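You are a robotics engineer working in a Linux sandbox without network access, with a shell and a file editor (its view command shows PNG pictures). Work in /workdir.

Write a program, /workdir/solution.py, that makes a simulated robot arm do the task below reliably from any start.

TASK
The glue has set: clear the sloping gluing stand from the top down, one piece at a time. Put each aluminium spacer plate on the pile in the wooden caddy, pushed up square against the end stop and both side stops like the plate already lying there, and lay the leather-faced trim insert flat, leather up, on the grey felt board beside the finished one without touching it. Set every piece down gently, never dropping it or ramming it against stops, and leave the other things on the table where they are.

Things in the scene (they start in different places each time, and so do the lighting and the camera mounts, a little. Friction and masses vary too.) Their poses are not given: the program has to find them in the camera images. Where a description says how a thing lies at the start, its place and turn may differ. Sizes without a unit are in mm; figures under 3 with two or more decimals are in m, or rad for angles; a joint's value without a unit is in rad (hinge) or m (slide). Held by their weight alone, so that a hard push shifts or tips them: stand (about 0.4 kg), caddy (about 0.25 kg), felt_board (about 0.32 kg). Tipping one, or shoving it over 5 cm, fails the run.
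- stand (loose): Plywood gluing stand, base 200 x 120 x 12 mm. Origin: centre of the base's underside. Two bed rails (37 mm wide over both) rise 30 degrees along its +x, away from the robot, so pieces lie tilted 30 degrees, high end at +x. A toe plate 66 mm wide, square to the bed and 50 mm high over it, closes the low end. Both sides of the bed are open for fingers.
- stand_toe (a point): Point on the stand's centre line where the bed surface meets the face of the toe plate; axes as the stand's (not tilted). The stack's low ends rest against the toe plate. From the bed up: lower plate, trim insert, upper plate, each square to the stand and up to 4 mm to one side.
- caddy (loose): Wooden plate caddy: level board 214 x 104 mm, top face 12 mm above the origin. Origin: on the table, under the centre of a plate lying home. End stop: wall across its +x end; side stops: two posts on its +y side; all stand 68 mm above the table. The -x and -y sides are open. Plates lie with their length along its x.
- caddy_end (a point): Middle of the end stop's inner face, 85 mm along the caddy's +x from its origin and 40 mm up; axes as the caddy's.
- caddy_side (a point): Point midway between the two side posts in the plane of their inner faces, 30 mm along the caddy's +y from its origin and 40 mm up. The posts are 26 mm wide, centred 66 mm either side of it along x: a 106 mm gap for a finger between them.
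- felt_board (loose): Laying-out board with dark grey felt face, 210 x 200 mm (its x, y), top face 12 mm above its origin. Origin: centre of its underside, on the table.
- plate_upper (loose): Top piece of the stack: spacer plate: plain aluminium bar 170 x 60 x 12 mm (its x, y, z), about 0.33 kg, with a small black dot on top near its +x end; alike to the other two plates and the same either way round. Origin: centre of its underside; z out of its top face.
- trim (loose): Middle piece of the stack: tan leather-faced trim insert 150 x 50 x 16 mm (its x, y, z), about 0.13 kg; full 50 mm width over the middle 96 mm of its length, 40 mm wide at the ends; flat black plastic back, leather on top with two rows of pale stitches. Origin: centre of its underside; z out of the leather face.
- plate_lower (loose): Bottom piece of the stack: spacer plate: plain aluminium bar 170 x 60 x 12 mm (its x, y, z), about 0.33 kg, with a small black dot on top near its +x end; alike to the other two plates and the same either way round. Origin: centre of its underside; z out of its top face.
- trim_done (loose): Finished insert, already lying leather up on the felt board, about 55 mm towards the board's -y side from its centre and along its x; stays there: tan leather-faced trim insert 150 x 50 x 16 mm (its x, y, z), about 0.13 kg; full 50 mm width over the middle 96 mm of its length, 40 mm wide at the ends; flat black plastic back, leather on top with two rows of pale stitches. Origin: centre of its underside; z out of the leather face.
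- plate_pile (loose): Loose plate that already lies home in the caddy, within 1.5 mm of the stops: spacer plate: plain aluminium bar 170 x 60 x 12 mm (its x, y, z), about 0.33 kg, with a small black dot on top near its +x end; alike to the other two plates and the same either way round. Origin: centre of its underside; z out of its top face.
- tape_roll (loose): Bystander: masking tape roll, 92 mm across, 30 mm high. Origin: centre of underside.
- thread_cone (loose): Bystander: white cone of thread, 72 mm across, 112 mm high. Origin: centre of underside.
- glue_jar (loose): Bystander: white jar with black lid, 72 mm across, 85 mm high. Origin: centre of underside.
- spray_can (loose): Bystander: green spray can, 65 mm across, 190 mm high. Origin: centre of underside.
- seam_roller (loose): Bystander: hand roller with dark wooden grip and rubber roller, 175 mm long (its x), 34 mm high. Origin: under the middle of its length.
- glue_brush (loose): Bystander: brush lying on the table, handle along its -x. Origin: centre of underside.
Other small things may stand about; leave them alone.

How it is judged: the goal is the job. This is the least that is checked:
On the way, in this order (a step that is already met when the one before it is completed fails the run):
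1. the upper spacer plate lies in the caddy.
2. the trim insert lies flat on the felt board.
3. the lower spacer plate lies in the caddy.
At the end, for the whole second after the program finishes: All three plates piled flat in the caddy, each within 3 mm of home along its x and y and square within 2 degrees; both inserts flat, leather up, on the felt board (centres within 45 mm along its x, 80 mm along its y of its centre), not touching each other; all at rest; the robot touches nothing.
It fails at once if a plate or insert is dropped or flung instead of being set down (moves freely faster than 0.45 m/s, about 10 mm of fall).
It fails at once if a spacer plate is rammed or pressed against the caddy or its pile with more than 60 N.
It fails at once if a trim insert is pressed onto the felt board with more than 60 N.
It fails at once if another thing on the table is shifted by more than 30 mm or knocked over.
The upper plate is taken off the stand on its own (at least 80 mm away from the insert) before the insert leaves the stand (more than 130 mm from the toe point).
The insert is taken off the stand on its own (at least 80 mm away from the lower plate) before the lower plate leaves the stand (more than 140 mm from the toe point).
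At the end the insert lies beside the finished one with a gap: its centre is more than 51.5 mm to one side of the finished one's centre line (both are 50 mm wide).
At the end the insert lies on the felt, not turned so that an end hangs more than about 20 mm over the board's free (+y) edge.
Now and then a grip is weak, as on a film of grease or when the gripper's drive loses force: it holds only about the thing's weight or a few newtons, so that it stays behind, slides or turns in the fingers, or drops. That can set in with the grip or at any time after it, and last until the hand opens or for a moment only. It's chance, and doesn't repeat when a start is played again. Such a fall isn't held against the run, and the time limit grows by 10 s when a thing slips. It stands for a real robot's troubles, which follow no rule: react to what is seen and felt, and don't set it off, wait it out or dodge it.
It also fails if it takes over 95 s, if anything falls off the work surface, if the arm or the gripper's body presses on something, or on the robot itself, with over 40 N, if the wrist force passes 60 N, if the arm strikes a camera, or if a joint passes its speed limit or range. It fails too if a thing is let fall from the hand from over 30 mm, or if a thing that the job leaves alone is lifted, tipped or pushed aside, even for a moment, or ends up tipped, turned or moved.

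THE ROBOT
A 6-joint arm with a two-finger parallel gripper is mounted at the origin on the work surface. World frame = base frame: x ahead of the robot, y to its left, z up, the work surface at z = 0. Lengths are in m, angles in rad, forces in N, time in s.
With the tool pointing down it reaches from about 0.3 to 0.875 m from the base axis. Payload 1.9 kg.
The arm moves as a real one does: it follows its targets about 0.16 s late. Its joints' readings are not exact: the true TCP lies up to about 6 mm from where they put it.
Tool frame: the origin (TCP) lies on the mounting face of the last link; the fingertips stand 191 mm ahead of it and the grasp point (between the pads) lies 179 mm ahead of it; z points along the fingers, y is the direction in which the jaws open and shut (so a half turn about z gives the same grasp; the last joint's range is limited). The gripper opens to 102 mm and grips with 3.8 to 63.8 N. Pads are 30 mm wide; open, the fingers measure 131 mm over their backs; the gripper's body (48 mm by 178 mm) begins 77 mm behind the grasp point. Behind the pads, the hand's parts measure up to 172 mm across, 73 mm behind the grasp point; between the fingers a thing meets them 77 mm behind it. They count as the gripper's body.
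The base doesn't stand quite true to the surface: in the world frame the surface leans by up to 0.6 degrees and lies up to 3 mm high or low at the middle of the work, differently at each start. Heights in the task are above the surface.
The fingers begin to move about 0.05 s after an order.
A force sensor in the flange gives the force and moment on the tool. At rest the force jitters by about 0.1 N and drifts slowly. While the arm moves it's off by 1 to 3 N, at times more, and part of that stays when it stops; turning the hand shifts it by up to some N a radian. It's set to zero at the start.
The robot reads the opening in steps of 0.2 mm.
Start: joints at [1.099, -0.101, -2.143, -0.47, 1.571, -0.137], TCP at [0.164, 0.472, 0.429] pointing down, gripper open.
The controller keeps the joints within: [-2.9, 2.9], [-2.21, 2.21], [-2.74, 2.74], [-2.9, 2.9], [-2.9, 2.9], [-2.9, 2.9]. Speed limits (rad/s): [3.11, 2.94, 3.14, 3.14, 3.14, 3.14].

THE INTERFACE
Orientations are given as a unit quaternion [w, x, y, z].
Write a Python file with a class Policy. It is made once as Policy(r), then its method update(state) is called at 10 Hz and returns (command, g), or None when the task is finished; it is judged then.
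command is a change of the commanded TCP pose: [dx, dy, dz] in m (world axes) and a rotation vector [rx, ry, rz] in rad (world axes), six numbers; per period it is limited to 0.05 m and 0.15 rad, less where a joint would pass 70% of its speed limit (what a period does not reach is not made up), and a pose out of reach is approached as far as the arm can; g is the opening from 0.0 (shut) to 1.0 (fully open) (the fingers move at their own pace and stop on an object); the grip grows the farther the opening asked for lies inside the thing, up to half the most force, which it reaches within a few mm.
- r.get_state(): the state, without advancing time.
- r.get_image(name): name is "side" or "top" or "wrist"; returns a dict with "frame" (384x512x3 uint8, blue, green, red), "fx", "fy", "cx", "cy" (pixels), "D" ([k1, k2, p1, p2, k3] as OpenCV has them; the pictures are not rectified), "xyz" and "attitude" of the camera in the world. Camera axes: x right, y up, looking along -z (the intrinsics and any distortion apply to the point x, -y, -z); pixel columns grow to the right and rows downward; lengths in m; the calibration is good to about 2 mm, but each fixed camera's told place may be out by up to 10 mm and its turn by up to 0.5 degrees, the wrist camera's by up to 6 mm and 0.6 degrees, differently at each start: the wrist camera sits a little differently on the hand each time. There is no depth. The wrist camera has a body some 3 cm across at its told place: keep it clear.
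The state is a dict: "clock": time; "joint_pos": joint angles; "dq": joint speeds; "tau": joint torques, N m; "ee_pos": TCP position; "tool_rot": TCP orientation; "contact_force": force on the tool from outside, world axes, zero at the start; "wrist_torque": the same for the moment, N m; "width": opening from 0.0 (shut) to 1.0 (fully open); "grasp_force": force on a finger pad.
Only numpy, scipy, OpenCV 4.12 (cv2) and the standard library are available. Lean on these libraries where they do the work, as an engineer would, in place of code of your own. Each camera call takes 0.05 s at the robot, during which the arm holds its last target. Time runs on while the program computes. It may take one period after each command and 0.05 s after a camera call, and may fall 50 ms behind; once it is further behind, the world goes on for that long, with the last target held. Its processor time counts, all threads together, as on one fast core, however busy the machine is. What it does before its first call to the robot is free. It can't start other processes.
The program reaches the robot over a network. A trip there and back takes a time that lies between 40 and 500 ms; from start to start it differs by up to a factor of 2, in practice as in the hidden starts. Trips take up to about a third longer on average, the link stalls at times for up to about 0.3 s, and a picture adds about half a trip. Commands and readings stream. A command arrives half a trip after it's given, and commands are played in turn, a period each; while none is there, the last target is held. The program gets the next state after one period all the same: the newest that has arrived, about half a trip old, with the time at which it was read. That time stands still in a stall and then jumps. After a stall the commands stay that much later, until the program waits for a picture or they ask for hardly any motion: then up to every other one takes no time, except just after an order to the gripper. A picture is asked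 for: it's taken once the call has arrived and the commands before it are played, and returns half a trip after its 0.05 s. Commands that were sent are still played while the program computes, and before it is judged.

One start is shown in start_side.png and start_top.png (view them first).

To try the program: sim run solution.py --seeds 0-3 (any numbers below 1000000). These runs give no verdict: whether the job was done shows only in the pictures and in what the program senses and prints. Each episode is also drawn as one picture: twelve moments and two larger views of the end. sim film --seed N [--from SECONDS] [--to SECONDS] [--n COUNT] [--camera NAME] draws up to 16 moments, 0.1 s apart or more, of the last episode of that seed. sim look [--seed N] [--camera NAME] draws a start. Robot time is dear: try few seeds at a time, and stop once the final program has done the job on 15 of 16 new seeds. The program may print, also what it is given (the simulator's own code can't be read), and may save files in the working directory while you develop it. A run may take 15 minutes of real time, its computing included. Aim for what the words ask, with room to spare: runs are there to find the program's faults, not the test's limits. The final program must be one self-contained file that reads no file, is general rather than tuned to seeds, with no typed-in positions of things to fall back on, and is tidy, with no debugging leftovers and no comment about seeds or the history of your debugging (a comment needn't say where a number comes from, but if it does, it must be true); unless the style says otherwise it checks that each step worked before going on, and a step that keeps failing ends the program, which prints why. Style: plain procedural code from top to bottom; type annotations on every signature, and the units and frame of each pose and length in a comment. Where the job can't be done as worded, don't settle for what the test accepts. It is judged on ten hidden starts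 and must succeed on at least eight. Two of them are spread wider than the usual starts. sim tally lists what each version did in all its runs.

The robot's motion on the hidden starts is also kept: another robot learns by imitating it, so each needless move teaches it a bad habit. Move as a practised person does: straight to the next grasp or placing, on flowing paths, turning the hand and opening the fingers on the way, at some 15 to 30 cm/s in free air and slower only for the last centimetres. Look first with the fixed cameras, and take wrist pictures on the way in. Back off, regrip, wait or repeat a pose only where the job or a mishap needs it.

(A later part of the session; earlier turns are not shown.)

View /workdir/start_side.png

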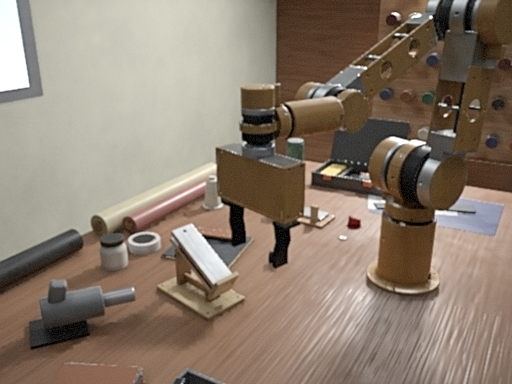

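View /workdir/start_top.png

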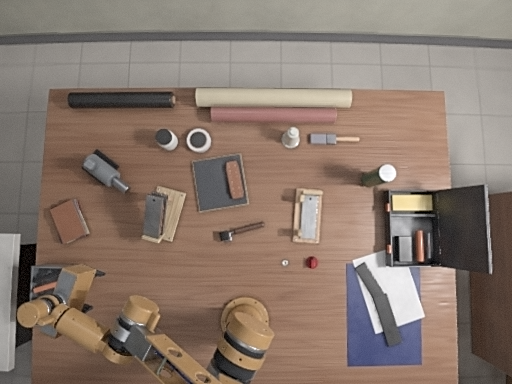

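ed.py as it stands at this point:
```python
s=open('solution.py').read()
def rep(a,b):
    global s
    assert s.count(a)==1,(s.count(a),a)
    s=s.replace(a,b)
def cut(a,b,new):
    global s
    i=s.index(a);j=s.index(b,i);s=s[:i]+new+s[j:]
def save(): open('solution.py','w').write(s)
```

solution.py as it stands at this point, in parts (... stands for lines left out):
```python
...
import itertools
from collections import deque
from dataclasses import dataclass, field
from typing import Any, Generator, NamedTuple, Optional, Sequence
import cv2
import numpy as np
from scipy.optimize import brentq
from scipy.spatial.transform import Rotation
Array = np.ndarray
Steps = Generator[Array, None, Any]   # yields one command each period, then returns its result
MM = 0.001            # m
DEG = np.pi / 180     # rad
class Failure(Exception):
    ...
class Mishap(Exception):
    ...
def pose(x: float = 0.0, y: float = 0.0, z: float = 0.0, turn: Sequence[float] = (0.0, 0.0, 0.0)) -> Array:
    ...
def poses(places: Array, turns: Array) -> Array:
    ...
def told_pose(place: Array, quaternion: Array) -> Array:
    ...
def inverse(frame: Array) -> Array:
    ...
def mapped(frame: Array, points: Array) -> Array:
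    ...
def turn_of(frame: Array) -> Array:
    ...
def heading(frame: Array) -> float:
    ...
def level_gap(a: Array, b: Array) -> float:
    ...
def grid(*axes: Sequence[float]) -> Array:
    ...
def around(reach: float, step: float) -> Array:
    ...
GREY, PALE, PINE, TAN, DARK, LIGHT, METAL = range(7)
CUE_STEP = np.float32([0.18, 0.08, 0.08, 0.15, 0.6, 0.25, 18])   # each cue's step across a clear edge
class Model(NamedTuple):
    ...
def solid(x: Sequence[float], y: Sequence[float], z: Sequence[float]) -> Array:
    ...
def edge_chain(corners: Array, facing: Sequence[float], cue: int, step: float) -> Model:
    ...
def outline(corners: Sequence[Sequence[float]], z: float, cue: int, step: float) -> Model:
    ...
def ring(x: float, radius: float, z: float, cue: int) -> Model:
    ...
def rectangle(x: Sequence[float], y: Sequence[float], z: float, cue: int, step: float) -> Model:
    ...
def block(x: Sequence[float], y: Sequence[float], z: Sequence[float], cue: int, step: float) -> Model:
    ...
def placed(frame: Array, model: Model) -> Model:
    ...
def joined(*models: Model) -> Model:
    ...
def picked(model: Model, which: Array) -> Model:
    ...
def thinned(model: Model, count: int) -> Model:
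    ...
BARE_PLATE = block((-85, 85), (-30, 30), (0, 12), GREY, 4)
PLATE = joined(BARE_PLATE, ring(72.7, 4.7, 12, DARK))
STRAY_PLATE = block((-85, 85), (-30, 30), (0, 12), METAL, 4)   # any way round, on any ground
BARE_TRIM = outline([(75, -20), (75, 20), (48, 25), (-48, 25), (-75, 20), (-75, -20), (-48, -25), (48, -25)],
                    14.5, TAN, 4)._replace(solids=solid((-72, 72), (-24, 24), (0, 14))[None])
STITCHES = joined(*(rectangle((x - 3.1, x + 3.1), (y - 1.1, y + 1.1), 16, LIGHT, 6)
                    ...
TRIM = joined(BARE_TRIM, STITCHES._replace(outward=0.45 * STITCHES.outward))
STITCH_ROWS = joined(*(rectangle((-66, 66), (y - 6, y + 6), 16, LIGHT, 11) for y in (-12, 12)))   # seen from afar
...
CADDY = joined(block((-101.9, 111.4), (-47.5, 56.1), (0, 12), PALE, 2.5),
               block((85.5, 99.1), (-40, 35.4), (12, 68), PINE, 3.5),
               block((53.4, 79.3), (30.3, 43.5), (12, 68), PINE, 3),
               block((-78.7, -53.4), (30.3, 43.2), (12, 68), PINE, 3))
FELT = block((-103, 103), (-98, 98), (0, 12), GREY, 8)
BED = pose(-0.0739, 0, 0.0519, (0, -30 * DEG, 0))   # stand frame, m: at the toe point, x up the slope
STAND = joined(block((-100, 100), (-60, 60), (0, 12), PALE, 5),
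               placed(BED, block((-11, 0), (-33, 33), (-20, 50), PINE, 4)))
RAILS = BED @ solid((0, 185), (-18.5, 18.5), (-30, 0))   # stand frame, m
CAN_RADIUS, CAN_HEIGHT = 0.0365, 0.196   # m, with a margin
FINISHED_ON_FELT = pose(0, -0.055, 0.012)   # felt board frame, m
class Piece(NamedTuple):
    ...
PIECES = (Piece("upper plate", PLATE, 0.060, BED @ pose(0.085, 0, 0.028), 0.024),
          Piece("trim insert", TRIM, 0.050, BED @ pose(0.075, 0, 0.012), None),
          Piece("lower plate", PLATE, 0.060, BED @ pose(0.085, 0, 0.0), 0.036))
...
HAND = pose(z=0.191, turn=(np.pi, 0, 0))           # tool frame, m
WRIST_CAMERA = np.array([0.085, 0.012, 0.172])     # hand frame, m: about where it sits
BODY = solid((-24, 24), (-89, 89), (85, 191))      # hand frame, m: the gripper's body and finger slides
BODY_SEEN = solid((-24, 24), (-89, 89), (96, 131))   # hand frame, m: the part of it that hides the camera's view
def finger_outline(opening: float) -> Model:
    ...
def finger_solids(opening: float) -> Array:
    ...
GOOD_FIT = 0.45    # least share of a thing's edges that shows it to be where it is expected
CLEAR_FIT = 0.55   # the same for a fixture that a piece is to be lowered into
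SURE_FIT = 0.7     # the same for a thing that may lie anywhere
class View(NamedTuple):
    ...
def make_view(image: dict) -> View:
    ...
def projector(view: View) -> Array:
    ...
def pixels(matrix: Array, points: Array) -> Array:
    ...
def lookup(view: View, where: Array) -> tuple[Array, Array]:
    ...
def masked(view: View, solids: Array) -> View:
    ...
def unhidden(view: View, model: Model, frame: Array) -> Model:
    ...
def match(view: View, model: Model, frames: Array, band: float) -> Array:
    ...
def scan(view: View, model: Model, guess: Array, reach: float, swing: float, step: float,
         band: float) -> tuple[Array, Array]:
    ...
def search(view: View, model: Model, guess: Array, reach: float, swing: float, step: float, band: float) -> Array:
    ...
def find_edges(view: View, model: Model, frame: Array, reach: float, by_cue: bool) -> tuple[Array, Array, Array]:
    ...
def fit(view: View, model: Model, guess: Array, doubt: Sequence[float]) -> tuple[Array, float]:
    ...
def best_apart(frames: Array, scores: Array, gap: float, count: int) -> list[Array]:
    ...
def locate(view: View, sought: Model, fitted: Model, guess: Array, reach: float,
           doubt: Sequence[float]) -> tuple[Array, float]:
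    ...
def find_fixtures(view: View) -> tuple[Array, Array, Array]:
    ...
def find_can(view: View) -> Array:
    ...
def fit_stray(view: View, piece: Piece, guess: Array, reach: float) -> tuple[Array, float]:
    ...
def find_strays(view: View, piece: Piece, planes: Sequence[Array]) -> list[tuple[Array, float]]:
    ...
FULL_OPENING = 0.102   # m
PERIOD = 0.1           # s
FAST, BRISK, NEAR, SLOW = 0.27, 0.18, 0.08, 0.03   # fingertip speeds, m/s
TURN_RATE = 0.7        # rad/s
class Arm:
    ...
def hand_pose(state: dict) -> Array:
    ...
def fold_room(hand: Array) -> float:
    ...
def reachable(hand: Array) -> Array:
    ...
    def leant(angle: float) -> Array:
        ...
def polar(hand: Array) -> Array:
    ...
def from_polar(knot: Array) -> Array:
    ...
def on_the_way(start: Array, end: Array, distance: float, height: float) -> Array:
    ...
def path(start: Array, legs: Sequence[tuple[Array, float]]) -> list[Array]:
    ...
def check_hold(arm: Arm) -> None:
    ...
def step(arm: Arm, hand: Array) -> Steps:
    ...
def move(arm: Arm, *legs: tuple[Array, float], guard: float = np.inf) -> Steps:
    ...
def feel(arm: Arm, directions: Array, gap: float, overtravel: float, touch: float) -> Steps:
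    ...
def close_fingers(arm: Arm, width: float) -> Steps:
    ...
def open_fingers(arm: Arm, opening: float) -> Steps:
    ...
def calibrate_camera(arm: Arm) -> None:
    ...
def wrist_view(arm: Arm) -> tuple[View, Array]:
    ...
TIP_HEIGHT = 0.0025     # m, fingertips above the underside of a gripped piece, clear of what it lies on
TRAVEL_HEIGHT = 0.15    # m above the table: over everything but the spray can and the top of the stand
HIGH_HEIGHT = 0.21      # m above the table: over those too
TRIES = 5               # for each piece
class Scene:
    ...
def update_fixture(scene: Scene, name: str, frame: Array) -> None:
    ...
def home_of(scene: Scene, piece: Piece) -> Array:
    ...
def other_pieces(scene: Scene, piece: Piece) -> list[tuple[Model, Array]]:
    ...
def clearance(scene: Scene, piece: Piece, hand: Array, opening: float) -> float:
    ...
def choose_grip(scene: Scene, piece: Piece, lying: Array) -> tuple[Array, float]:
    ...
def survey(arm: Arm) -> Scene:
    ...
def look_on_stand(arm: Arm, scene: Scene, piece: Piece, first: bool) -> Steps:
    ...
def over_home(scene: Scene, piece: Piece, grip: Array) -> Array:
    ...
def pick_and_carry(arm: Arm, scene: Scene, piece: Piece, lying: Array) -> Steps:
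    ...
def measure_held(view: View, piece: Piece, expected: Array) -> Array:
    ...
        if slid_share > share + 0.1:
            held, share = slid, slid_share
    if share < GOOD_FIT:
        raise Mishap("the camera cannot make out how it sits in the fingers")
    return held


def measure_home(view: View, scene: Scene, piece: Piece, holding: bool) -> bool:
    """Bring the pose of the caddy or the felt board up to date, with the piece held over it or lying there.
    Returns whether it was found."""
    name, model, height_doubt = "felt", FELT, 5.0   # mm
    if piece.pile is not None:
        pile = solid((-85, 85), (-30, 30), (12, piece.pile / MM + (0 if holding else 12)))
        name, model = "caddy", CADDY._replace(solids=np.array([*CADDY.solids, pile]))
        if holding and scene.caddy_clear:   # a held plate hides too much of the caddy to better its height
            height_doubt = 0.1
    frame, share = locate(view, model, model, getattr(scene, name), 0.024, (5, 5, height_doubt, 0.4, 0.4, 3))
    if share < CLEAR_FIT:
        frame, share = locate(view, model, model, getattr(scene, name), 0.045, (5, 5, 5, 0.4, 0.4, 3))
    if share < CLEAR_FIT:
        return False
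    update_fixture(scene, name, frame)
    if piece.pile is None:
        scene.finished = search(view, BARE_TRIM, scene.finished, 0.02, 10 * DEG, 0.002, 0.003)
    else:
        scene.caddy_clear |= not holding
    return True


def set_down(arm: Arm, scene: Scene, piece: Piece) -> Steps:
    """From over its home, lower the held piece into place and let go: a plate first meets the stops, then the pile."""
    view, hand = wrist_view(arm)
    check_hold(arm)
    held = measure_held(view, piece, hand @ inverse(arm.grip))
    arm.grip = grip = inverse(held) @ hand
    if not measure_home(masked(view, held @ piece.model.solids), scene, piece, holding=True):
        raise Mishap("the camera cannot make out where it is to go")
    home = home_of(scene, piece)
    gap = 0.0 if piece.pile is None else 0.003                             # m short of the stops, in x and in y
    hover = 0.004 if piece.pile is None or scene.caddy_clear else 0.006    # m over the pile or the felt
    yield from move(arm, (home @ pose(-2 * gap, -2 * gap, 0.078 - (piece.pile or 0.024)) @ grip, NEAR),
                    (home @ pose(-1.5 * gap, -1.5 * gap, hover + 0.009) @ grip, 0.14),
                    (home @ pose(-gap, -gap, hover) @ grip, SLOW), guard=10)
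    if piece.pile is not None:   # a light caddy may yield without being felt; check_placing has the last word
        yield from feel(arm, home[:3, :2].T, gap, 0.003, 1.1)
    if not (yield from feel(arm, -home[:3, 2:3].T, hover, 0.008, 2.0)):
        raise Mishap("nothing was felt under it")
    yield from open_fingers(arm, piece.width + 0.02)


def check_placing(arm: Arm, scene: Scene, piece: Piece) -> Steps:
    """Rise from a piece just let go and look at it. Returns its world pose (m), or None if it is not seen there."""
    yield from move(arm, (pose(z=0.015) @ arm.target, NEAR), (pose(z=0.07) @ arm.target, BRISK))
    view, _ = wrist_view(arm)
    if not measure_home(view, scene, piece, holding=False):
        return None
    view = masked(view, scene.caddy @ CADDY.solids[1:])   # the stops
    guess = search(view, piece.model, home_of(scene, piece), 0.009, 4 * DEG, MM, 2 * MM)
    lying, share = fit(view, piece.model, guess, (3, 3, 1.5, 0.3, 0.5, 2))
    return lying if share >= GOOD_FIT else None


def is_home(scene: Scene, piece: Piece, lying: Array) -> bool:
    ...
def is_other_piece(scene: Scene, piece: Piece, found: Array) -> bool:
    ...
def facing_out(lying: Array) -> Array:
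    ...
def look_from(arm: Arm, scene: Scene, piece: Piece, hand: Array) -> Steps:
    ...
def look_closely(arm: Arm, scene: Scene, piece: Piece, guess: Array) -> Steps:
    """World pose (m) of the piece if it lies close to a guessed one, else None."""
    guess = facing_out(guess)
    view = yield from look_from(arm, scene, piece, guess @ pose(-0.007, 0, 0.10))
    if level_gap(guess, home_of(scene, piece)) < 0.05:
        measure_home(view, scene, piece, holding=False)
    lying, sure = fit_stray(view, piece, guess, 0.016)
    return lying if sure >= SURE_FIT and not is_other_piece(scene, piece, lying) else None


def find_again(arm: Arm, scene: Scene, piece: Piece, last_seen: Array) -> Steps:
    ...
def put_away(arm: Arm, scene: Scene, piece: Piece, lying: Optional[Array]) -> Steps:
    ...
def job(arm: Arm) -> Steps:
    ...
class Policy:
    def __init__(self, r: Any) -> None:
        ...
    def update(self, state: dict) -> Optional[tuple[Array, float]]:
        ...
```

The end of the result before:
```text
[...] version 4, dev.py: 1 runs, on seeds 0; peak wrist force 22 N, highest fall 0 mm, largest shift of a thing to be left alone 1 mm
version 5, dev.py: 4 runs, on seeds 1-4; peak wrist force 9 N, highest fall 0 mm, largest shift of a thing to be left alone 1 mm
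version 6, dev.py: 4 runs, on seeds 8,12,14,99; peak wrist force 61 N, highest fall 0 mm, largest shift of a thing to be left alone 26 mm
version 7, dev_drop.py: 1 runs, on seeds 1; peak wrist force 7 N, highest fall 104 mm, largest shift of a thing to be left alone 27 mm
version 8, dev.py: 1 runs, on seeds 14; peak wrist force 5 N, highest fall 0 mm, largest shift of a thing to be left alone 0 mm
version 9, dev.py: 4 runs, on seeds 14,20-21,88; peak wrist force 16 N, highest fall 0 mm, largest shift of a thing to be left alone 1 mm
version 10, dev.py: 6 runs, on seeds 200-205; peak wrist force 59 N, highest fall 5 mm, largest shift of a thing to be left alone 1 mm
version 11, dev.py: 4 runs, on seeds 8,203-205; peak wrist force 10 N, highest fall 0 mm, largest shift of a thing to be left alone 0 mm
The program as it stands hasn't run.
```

```bash
cd /workdir; rm -f d/safe; (cat solution.py hooks.py; echo "PLAN={'upper plate':.02,'trim insert':.93,'lower plate':.93}"; cat inject.py) > dev_drop.py; sim run dev_drop.py --seeds 210 
```

```text
seed 210: ran (59.22 s, 7.48 s of it while the program computed)
  peaks (forces smoothed over 0.04 s; joint_speed as a share of its limit): {'wrist_N': 6.74, 'joint_speed': 0.29}
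  printed:
    d/run_026.pkl
    4.8 INJECT upper plate
    upper plate: it slipped out of the fingers
    6.8 close 1.0 [433.4 310.8 112.7] [  0.8 -30.3   3.7]
    6.8 LIES upper plate [-119.5  264.9   92. ] [  1.5 -30.2   6. ] False
    10.9 held [-1.2 -0.   1.1] [-0.  -0.2  0. ]
    12.9 feel True cmd [-0.1  0.9] meas [-0.  -0.1] F [-1.4 -1.1  0.1] 0.8s
    14.0 feel True cmd [1.4] meas [0.1] F [ 0.3 -0.6  2.4] 1.1s
    15.4 LIES upper plate [-0.5  0.2 -0.6] [ 0.   0.  -0.3] True
    21.7 INJECT trim insert
    trim insert: it slipped out of the fingers
    23.8 close 0.25 [ 486.3 -164.8   13.6] [ 0.   0.  17.4]
    28.7 close 0.98 [ 479.6 -141.4   13.3] [ 0.5 -0.7 17.5]
    28.7 LIES trim insert [ 7.2 27.3  0.5] [ 0.5 -0.4  5.1] False
    32.3 held [-1.   0.2  0.4] [-0.   0.2 -0.1]
    34.5 feel True cmd [1.] meas [-0.2] F [-0.8 -0.2  2. ] 0.9s
    35.9 LIES trim insert [-0.7 -0.3 -0.3] [ 0. -0. -0.] True
    42.2 INJECT lower plate
    lower plate: it slipped out of the fingers
    43.9 close 1.0 [533.9  28.8  35.8] [ 0.  -0.7 -2.2]
    57.7 close 0.54 [ 550.6 -205.7   34.9] [ 15.7  20.1 -76.4]
    stopped: the lower plate is not to be found lying face up
    shares amera:0.97 stand:1.00 stand:0.98 stray:1.00 _held:1.00 _home:0.88 _home:0.93 acing:1.00 stand:0.95 stand:0.99 _home:1.00 stray:0.25 stray:0.46 stray:0.46 stray:0.95 stray:0.95 stray:0.97 stray:0.70 stray:0.38 _home:1.00 stray:0.98 _held:1.00 _home:1.00 _home:1.00 acing:0.99 stand:1.00 stand:1.00 _home:0.84 stray:1.00 stray:1.00 stray:1.00 stray:1.00 stray:0.46 stray:0.47 stray:0.10 stray:0.43 stray:1.00 stray:1.00 stray:0.60 stray:0.47 stray:0.20 stray:0.06 stray:0.36 stray:1.00 stray:1.00 stray:0.50 stray:0.07 stray:0.07 stray:0.00 stray:0.00 stray:1.00 stray:0.80 stray:0.53 stray:0.47 stray:0.75 stray:0.72 stray:0.60 stray:0.54
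seed 210 drawn, picture: /workdir/pics/film_29_210.png
1 run
```

View /workdir/pics/film_29_210.png

```bash
cd /workdir; cat show.py; python show.py 26
```

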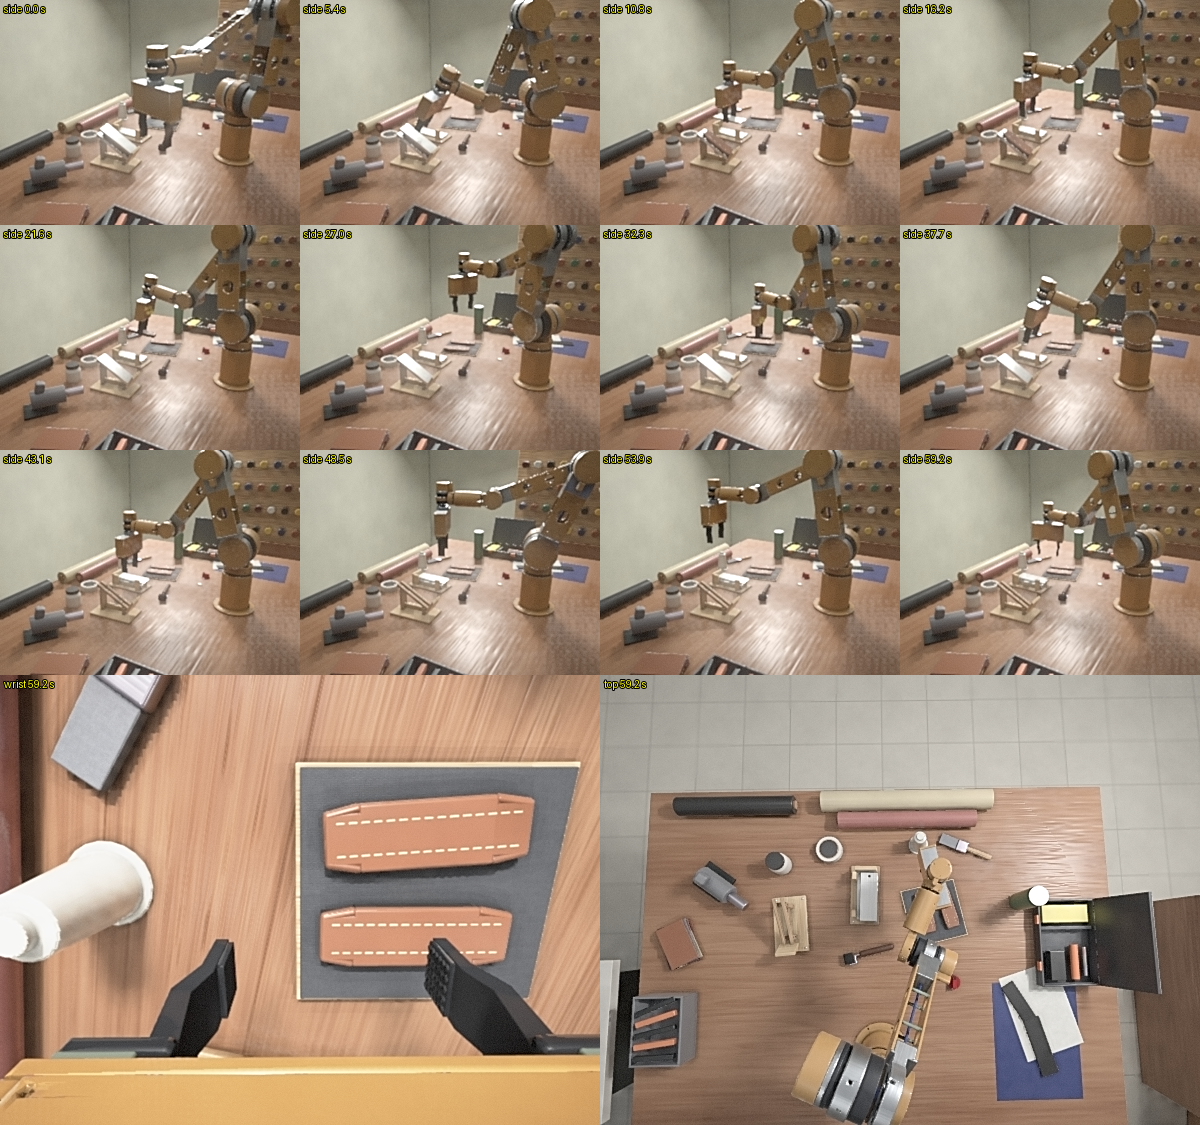

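```text
import sys
from g3 import *
def load(n): return pickle.load(open('d/run_%03d.pkl'%n,'rb'))
HAND=pose(z=.191,turn=(np.pi,0,0))
def pics(n,s=2,box=(110,40,470,345),cols=3,out='m.png'):
    L,N,I=load(n);F=[]
    for k,im in enumerate(I):
        ns=[x for x in N if x[1]==k]
        if not ns or k<2:continue
        v=make_view(im)._replace(camera=ns[0][2],free=ns[0][3])
        f=draw(im,v,[(Model(*m),T) for x in ns for m,T in x[4]],s,box);cv2.putText(f,' '.join('%s %.2f'%(x[0][-5:],x[5]) for x in ns),(5,20),0,.6,(255,0,0),2);F.append(f)
    cv2.imwrite(out,tile(F,cols))
def trace(n):
    np.set_printoptions(precision=1,suppress=True,linewidth=200,sign=' ')
    L,N,I=load(n);last=None
    for st,T,o,M in L:
        if M is None: last=None;continue
        if last is None: print('--');last=st
        H=told_pose(st['ee_pos'],st['tool_rot'])@HAND;R=M[:3,:3].T
        print('%.2f'%st['clock'],(inverse(M)@T)[:3,3]*1e3,(inverse(M)@H)[:3,3]*1e3,R@(st['contact_force']-last['contact_force']),100*R@(st['wrist_torque']-last['wrist_torque']),'%.1f %.1f'%(st['width']*102,st['grasp_force']))
if __name__=='__main__':
    n=int(sys.argv[1]);pics(n)
    if len(sys.argv)>2:trace(n)
```

```bash
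cd /workdir; cat > t2.py <<'E'
import pickle,numpy as np,cv2
from show import *
np.set_printoptions(precision=1,suppress=True,linewidth=200)
L,N,I=load(26)
for x in N:
    print(x[0],x[1],x[4][0][1][:3,3]*1e3,turn_of(x[4][0][1])/DEG,round(x[5],2))
E
python t2.py | sed -n 1,45p
```

View /workdir/m.png

```text
calibrate_camera 1 [166.9 466.9 238.6] [-0.   0.  70.9] 0.97
look_on_stand 2 [446.4 314.8  -3.3] [-0.1 -0.1  3.6] 1.0
look_on_stand 2 [431.8 311.1 115.1] [  0.9 -30.1   3.7] 0.98
stray 3 [433.4 310.8 112.7] [  0.8 -30.3   3.7] 1.0
measure_held 4 [540.   46.2  95.7] [-0.  -0.3 -2.3] 1.0
measure_home 4 [539.3  40.5  -0.7] [-0.1  0.  -1.8] 0.88
measure_home 5 [540.5  41.8  -0.3] [-0.1 -0.3 -1.7] 0.93
check_placing 5 [539.9  42.1  23.1] [-0.  -0.3 -2. ] 1.0
look_on_stand 6 [445.5 315.5  -2.4] [-0.1 -0.   3.8] 0.95
look_on_stand 6 [430.1 318.1  97.4] [  0.9 -30.1   3.7] 0.99
measure_home 8 [ 474.9 -200.9    1. ] [ 0.  -0.2 12.2] 1.0
stray 8 [ 486.3 -164.8   13.6] [ 0.   0.  17.4] 0.25
stray 9 [ 472.3 -118.2    8. ] [-0.   0.1 17.5] 0.46
stray 9 [ 478.1 -120.6   27. ] [-2.9 -8.3 15.7] 0.46
stray 9 [ 494.6 -249.1   15.7] [ 0.2 -0.3 15.9] 0.95
stray 9 [ 494.3 -249.6   13.6] [-0.1 -0.2 15.8] 0.95
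stray 9 [ 483.4 -143.    22.7] [-3.  -6.4 16.5] 0.97
stray 9 [ 496.5 -243.9   31.3] [ 9.2 -8.1 18.3] 0.7
stray 9 [ 454.9 -134.5   73. ] [ 0.   0.  12.3] 0.38
measure_home 10 [ 475.  -200.2    0.8] [-0.  -0.3 12.4] 1.0
stray 10 [ 479.6 -141.4   13.3] [ 0.5 -0.7 17.5] 0.98
measure_held 11 [ 476.1 -165.2   84.8] [ 0.3  0.2 12.6] 1.0
measure_home 11 [ 475.2 -201.6    2.5] [-0.1 -0.5 12.3] 1.0
measure_home 12 [ 475.  -201.7    3.1] [-0.1 -0.5 12.4] 1.0
check_placing 12 [ 477.3 -169.6   14.8] [-0.  -0.5 12.3] 0.99
look_on_stand 13 [445.6 315.6  -2.7] [-0.1 -0.1  3.8] 1.0
look_on_stand 13 [444.7 317.1  91.6] [  0.9 -30.    3.9] 1.0
measure_home 15 [539.6  40.6  10.9] [-0.2 -0.  -1.9] 0.84
stray 15 [533.9  28.8  35.8] [ 0.  -0.7 -2.2] 1.0
stray 16 [535.   29.6  36.4] [-0.  -0.6 -2.2] 1.0
stray 16 [535.1  29.7  37.4] [ 0.1 -0.4 -2.3] 1.0
stray 16 [535.1  29.7  37.3] [ 0.2 -1.7 -2.1] 1.0
stray 16 [ 693.  -188.6   72.9] [  0.  -0. -25.] 0.46
stray 16 [552.7  29.1  39. ] [ 0.1 -0.2 -2.3] 0.47
stray 16 [514.8  29.7  34.9] [-2.8 -4.2 -2. ] 0.1
stray 16 [563.   25.4  30.6] [-11.  -18.7  -0.9] 0.43
stray 17 [534.   30.9  38.4] [-0.8  0.3 -2.4] 1.0
stray 17 [534.   31.1  38.8] [-2.   0.9 -2.7] 1.0
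stray 17 [536.8  78.9 128.3] [ -0.2 -13.1   4.5] 0.6
stray 17 [542.   19.9  18.7] [-11.4  -0.5  -2.1] 0.47
stray 17 [571.   88.  152.8] [  1.4 -24.6   8.8] 0.2
stray 17 [567.8  35.9  51.9] [ 0.8 -0.2 -2.7] 0.06
stray 17 [556.2  32.8  44.1] [-0.2  0.  -2.4] 0.36
stray 18 [535.6  28.4  38.2] [ 0.4 -0.1 -2. ] 1.0
stray 18 [534.3  27.   42. ] [-0.2 -0.2 -2.2] 1.0
```

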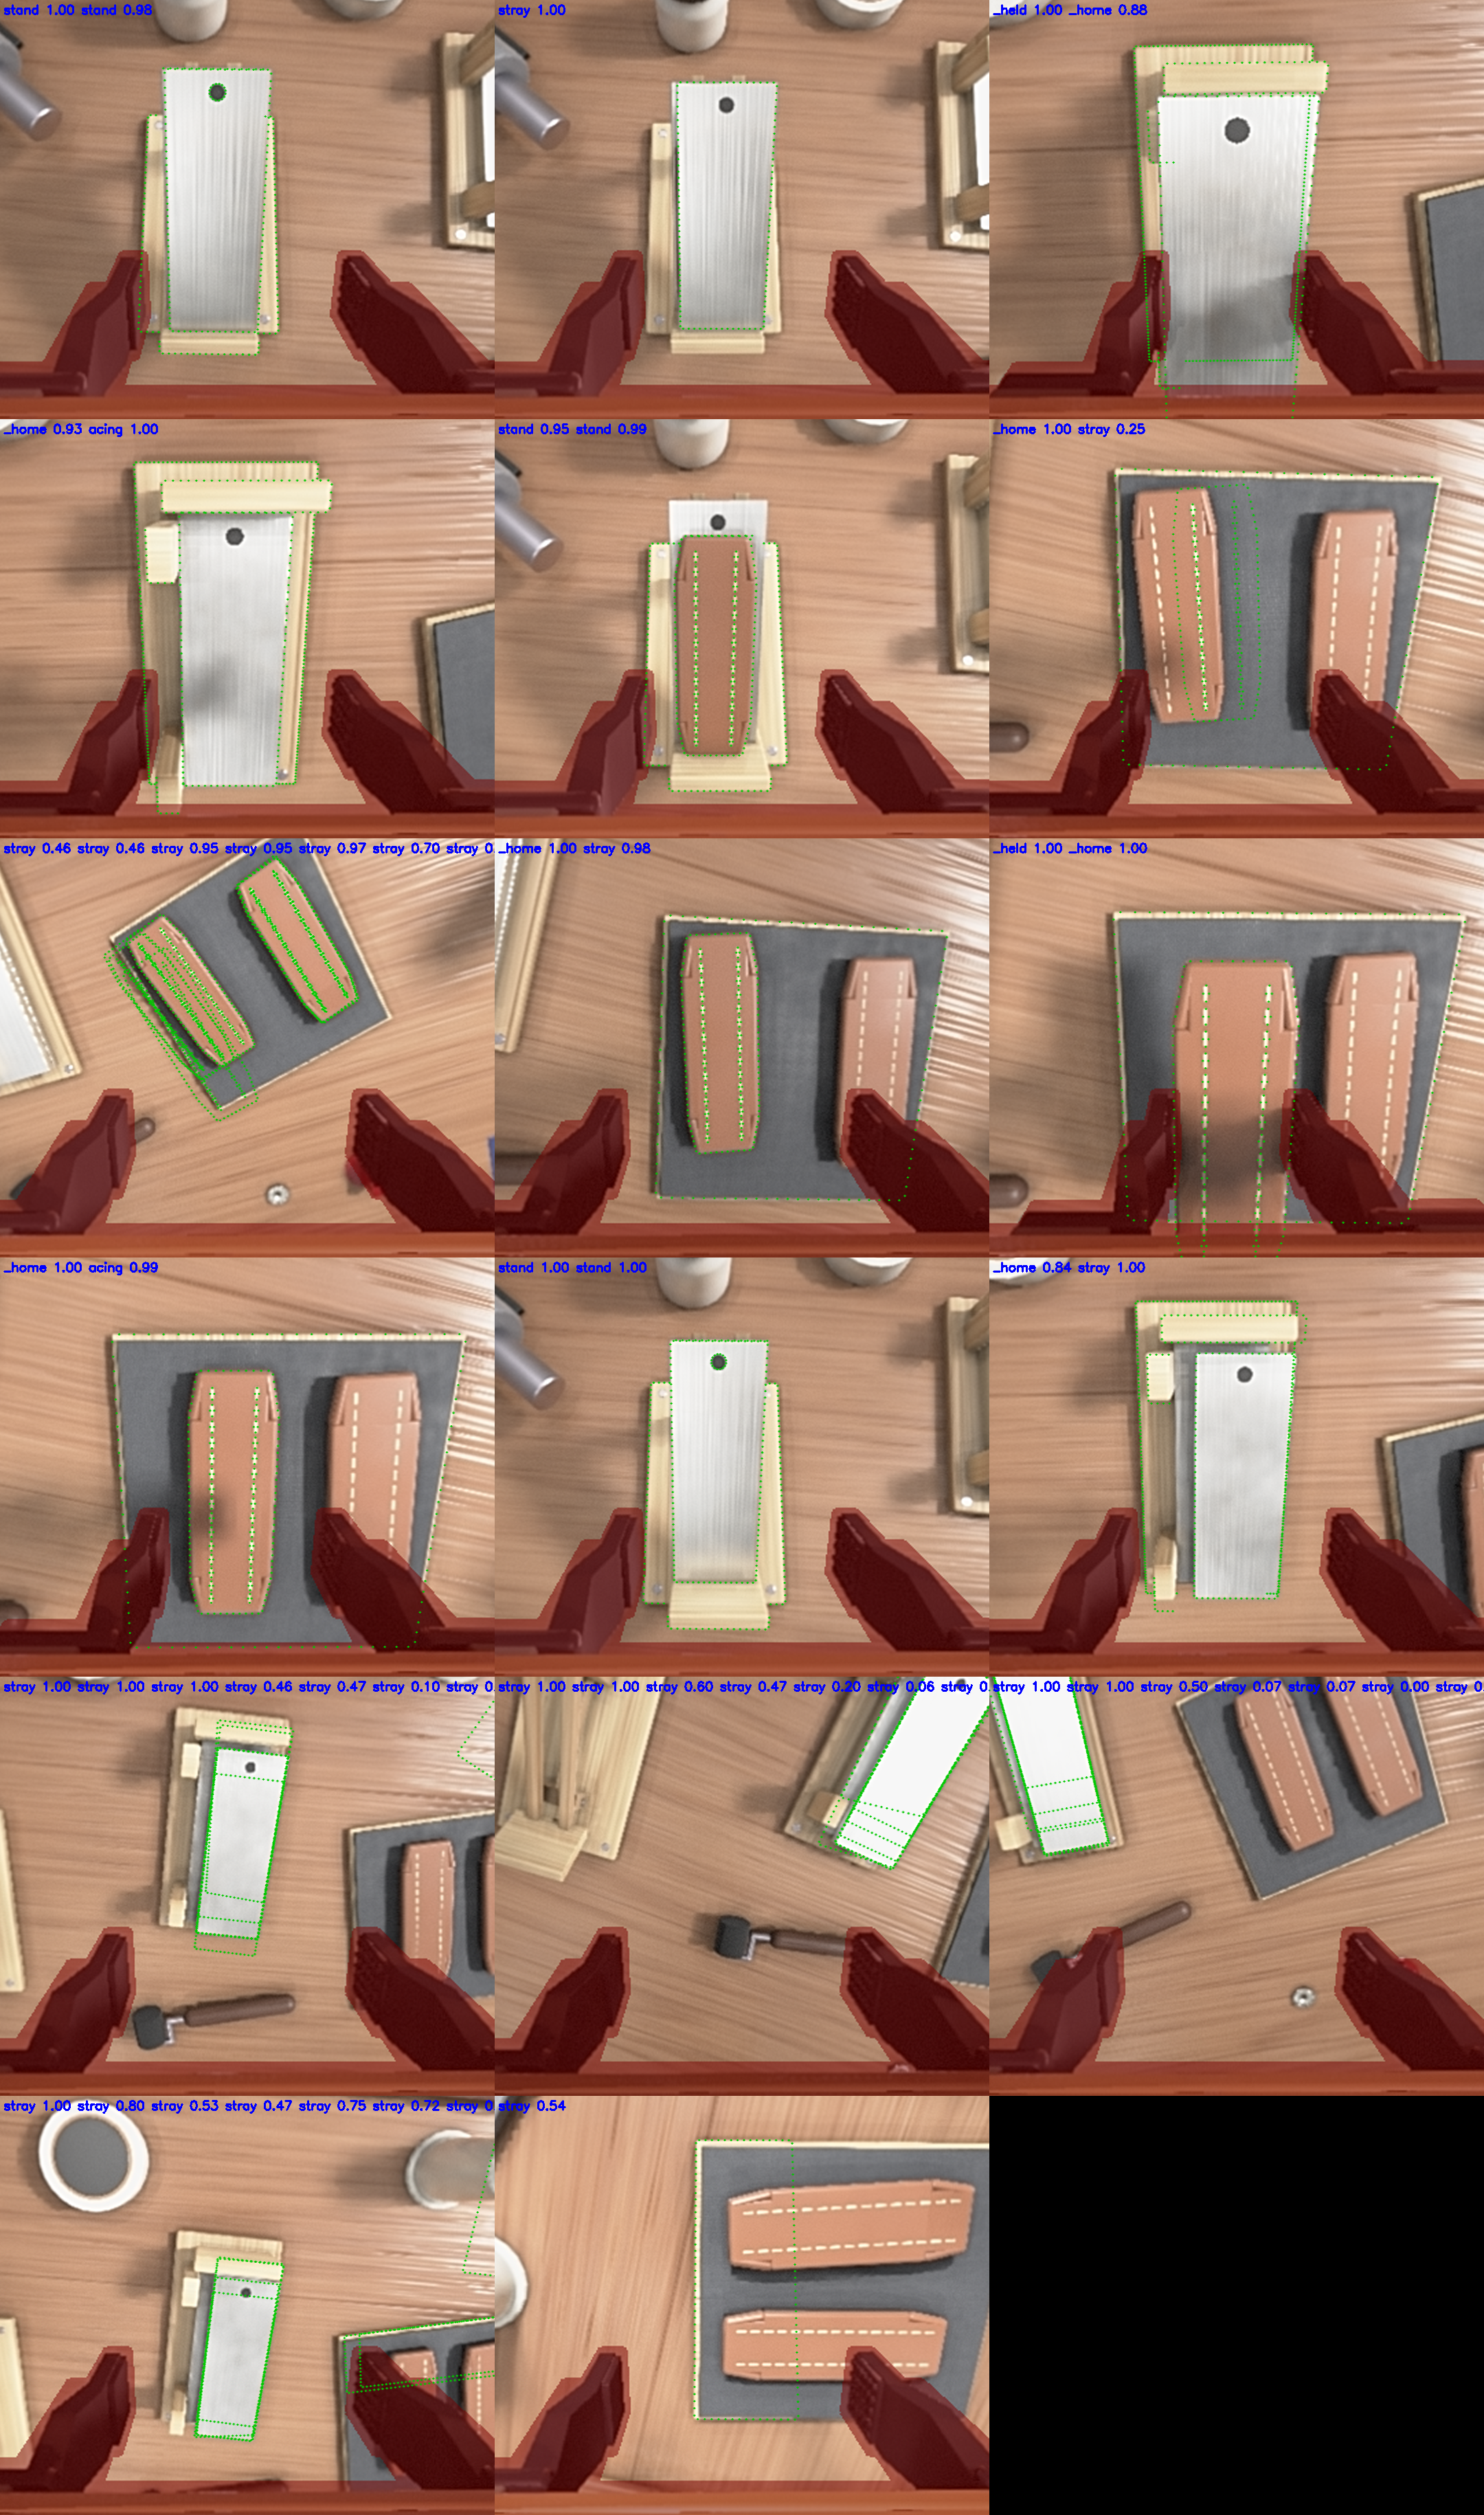

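```bash
cd /workdir; cat > e.py <<'E'
from ed import *
rep('''    if level_gap(guess, home_of(scene, piece)) < 0.05:
        measure_home(view, scene, piece, holding=False)
    lying, sure = fit_stray(view, piece, guess, 0.016)
    return lying if sure >= SURE_FIT and not is_other_piece(scene, piece, lying) else None
''','''    lying, sure = fit_stray(view, piece, guess, 0.03)
    if sure < SURE_FIT:
        return None
    if level_gap(lying, home_of(scene, piece)) < 0.05:   # its fall may have moved the caddy or the felt board
        measure_home(masked(view, lying @ piece.model.solids), scene, piece, covered=True)
    return None if is_other_piece(scene, piece, lying) else lying
''')
cut('def measure_home','def set_down','''def measure_home(view: View, scene: Scene, piece: Piece, covered: bool) -> bool:
    """Bring the pose of the caddy or the felt board up to date, partly covered by the piece or with it in its place.
    Returns whether it was found."""
    name, model, height_doubt = "felt", FELT, 5.0   # mm
    if piece.pile is not None:
        pile = solid((-85, 85), (-30, 30), (12, piece.pile / MM + (0 if covered else 12)))
        name, model = "caddy", CADDY._replace(solids=np.array([*CADDY.solids, pile]))
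        if scene.caddy_clear:   # its height is known, and a plate that hides the board's edge would spoil it
            height_doubt = 0.1 if covered else 0.5
    frame, share = locate(view, model, model, getattr(scene, name), 0.024, (5, 5, height_doubt, 0.4, 0.4, 3))
    if share < CLEAR_FIT:
        frame, share = locate(view, model, model, getattr(scene, name), 0.045, (5, 5, 5, 0.4, 0.4, 3))
    if share < CLEAR_FIT:
        return False
    update_fixture(scene, name, frame)
    if piece.pile is None:
        scene.finished = search(view, BARE_TRIM, scene.finished, 0.02, 10 * DEG, 0.002, 0.003)
    else:
        scene.caddy_clear |= not covered
    return True


''')
rep('scene, piece, holding=True)','scene, piece, covered=True)')
rep('scene, piece, holding=False)','scene, piece, covered=False)')
save()
E
python e.py
cat > t3.py <<'E'
import pickle,numpy as np,cv2,time,sys
from solution import *
np.set_printoptions(precision=1,suppress=True,linewidth=200)
def load(n): return pickle.load(open('d/run_%03d.pkl'%n,'rb'))
L,N,I=load(26);SC,_,_=pickle.load(open('d/run_026.pkl.sc','rb'))
def V(k):
    x=[x for x in N if x[1]==k][0];return make_view(I[k])._replace(camera=x[2],free=x[3])
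for k,pi in((3,0),(8,1),(10,1),(15,2)):
  for clear,dz in((True,0),(False,0),(False,.006),(False,-.006)):
    sc=[s for s in SC if s[3]<=k][-1];scene=Scene(**sc[0]);p=PIECES[pi];p=p._replace(model=TRIM if p.pile is None else STRAY_PLATE)
    scene.caddy_clear=clear;scene.caddy=pose(dz,-dz,dz)@scene.caddy
    g=sc[2] if k==3 else home_of(scene,p)
    v=V(k);t=time.process_time();T,q=fit_stray(v,p,g,.03);t=time.process_time()-t
    ok=k!=3 and measure_home(masked(v,T@p.model.solids),scene,p,True)
    print(k,q,T[:3,3]*1e3,turn_of(T)/DEG,'%.2fs'%t,ok,scene.caddy[:3,3]*1e3,is_other_piece(scene,p,T))
    if pi<2:break
E
python t3.py; cat s1.py | head -30
```

```text
3 1.0 [433.4 310.8 112.7] [  0.8 -30.3   3.7] 0.31s False [542.   41.3  -3.3] False
8 0.9924242424242424 [ 479.3 -141.8   14.1] [ 0.  -0.4 17.4] 0.32s True [540.5  41.8  -0.3] False
10 0.9779411764705882 [ 479.6 -141.5   13. ] [ 0.1 -0.3 17.5] 0.24s True [540.5  41.8  -0.3] False
15 1.0 [533.9  28.8  35.8] [ 0.  -0.7 -2.2] 0.17s True [540.7  42.1  -0.3] False
15 1.0 [533.9  28.8  35.8] [ 0.  -0.7 -2.2] 0.18s True [540.7  42.1  -0.3] False
15 1.0 [533.9  28.9  36. ] [ 0.1 -0.8 -2.2] 0.18s True [540.7  42.1  -0.3] False
15 1.0 [533.9  28.8  35.7] [ 0.  -0.5 -2.2] 0.18s True [540.7  42.1  -0.4] False
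from show import *
import time
np.set_printoptions(precision=1)
def scene_of(n):
    sc=pickle.load(open('d/run_%03d.pkl.sc'%n,'rb'))[0][0][0];return Scene(**sc)
if __name__=='__main__':
  L,N,I=load(8);sc=scene_of(8);F=[];P=PIECES[0]
  for k in (3,4,5,7,8,9):
    x=[x for x in N if x[1]==k][0];v=make_view(I[k])._replace(camera=x[2],free=x[3]);t=time.time()
    if k==3:R=[fit_stray(v,P,sc.stand@P.on_stand,.016)]
    elif k==5:R=[fit_stray(v,P,home_of(sc,P),.016)]
    else:
        c=pose(*(v.camera@pose(0,0,.35))[:2,3],0);R=find_strays(v,P,[c@pose(z=z) for z in (.004,.03,.06)]+[sc.stand@P.on_stand])
    print(k,round(time.time()-t,2),[(round(q,2),T[:3,3]*1e3,is_other_piece(sc,P,T)) for T,q in R if q>.3])
    F.append(draw(I[k],v,[(STRAY_PLATE,T) for T,q in R if q>.5],1))
  for k in (9,):
    x=[x for x in N if x[1]==k][0];v=make_view(I[k])._replace(camera=x[2],free=x[3]);P=PIECES[1];c=pose(*(v.camera@pose(0,0,.35))[:2,3],0)@pose(0,.1)
    R=find_strays(v,P,[c@pose(z=z) for z in (.004,.03,.06)]);print([(round(q,2),T[:3,3]*1e3) for T,q in R]);F[-1]=draw(I[k],v,[(TRIM,T) for T,q in R if q>.5],1)
  cv2.imwrite('m.png',tile(F,3));print((sc.stand@PIECES[0].on_stand)[:3,3]*1e3)
  im=dict(D['top']);im['frame']=cv2.imread('looks/top_14.png');v=make_view(im);s,c,f=find_fixtures(v);can=find_can(v)
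  t=time.time();g,o=choose_grip(Scene(s,c,f,f@FINISHED_ON_FELT,can),PIECES[0],s@PIECES[0].on_stand);print(g[:3,3]*1e3,turn_of(g)/DEG,o,time.time()-t)
```

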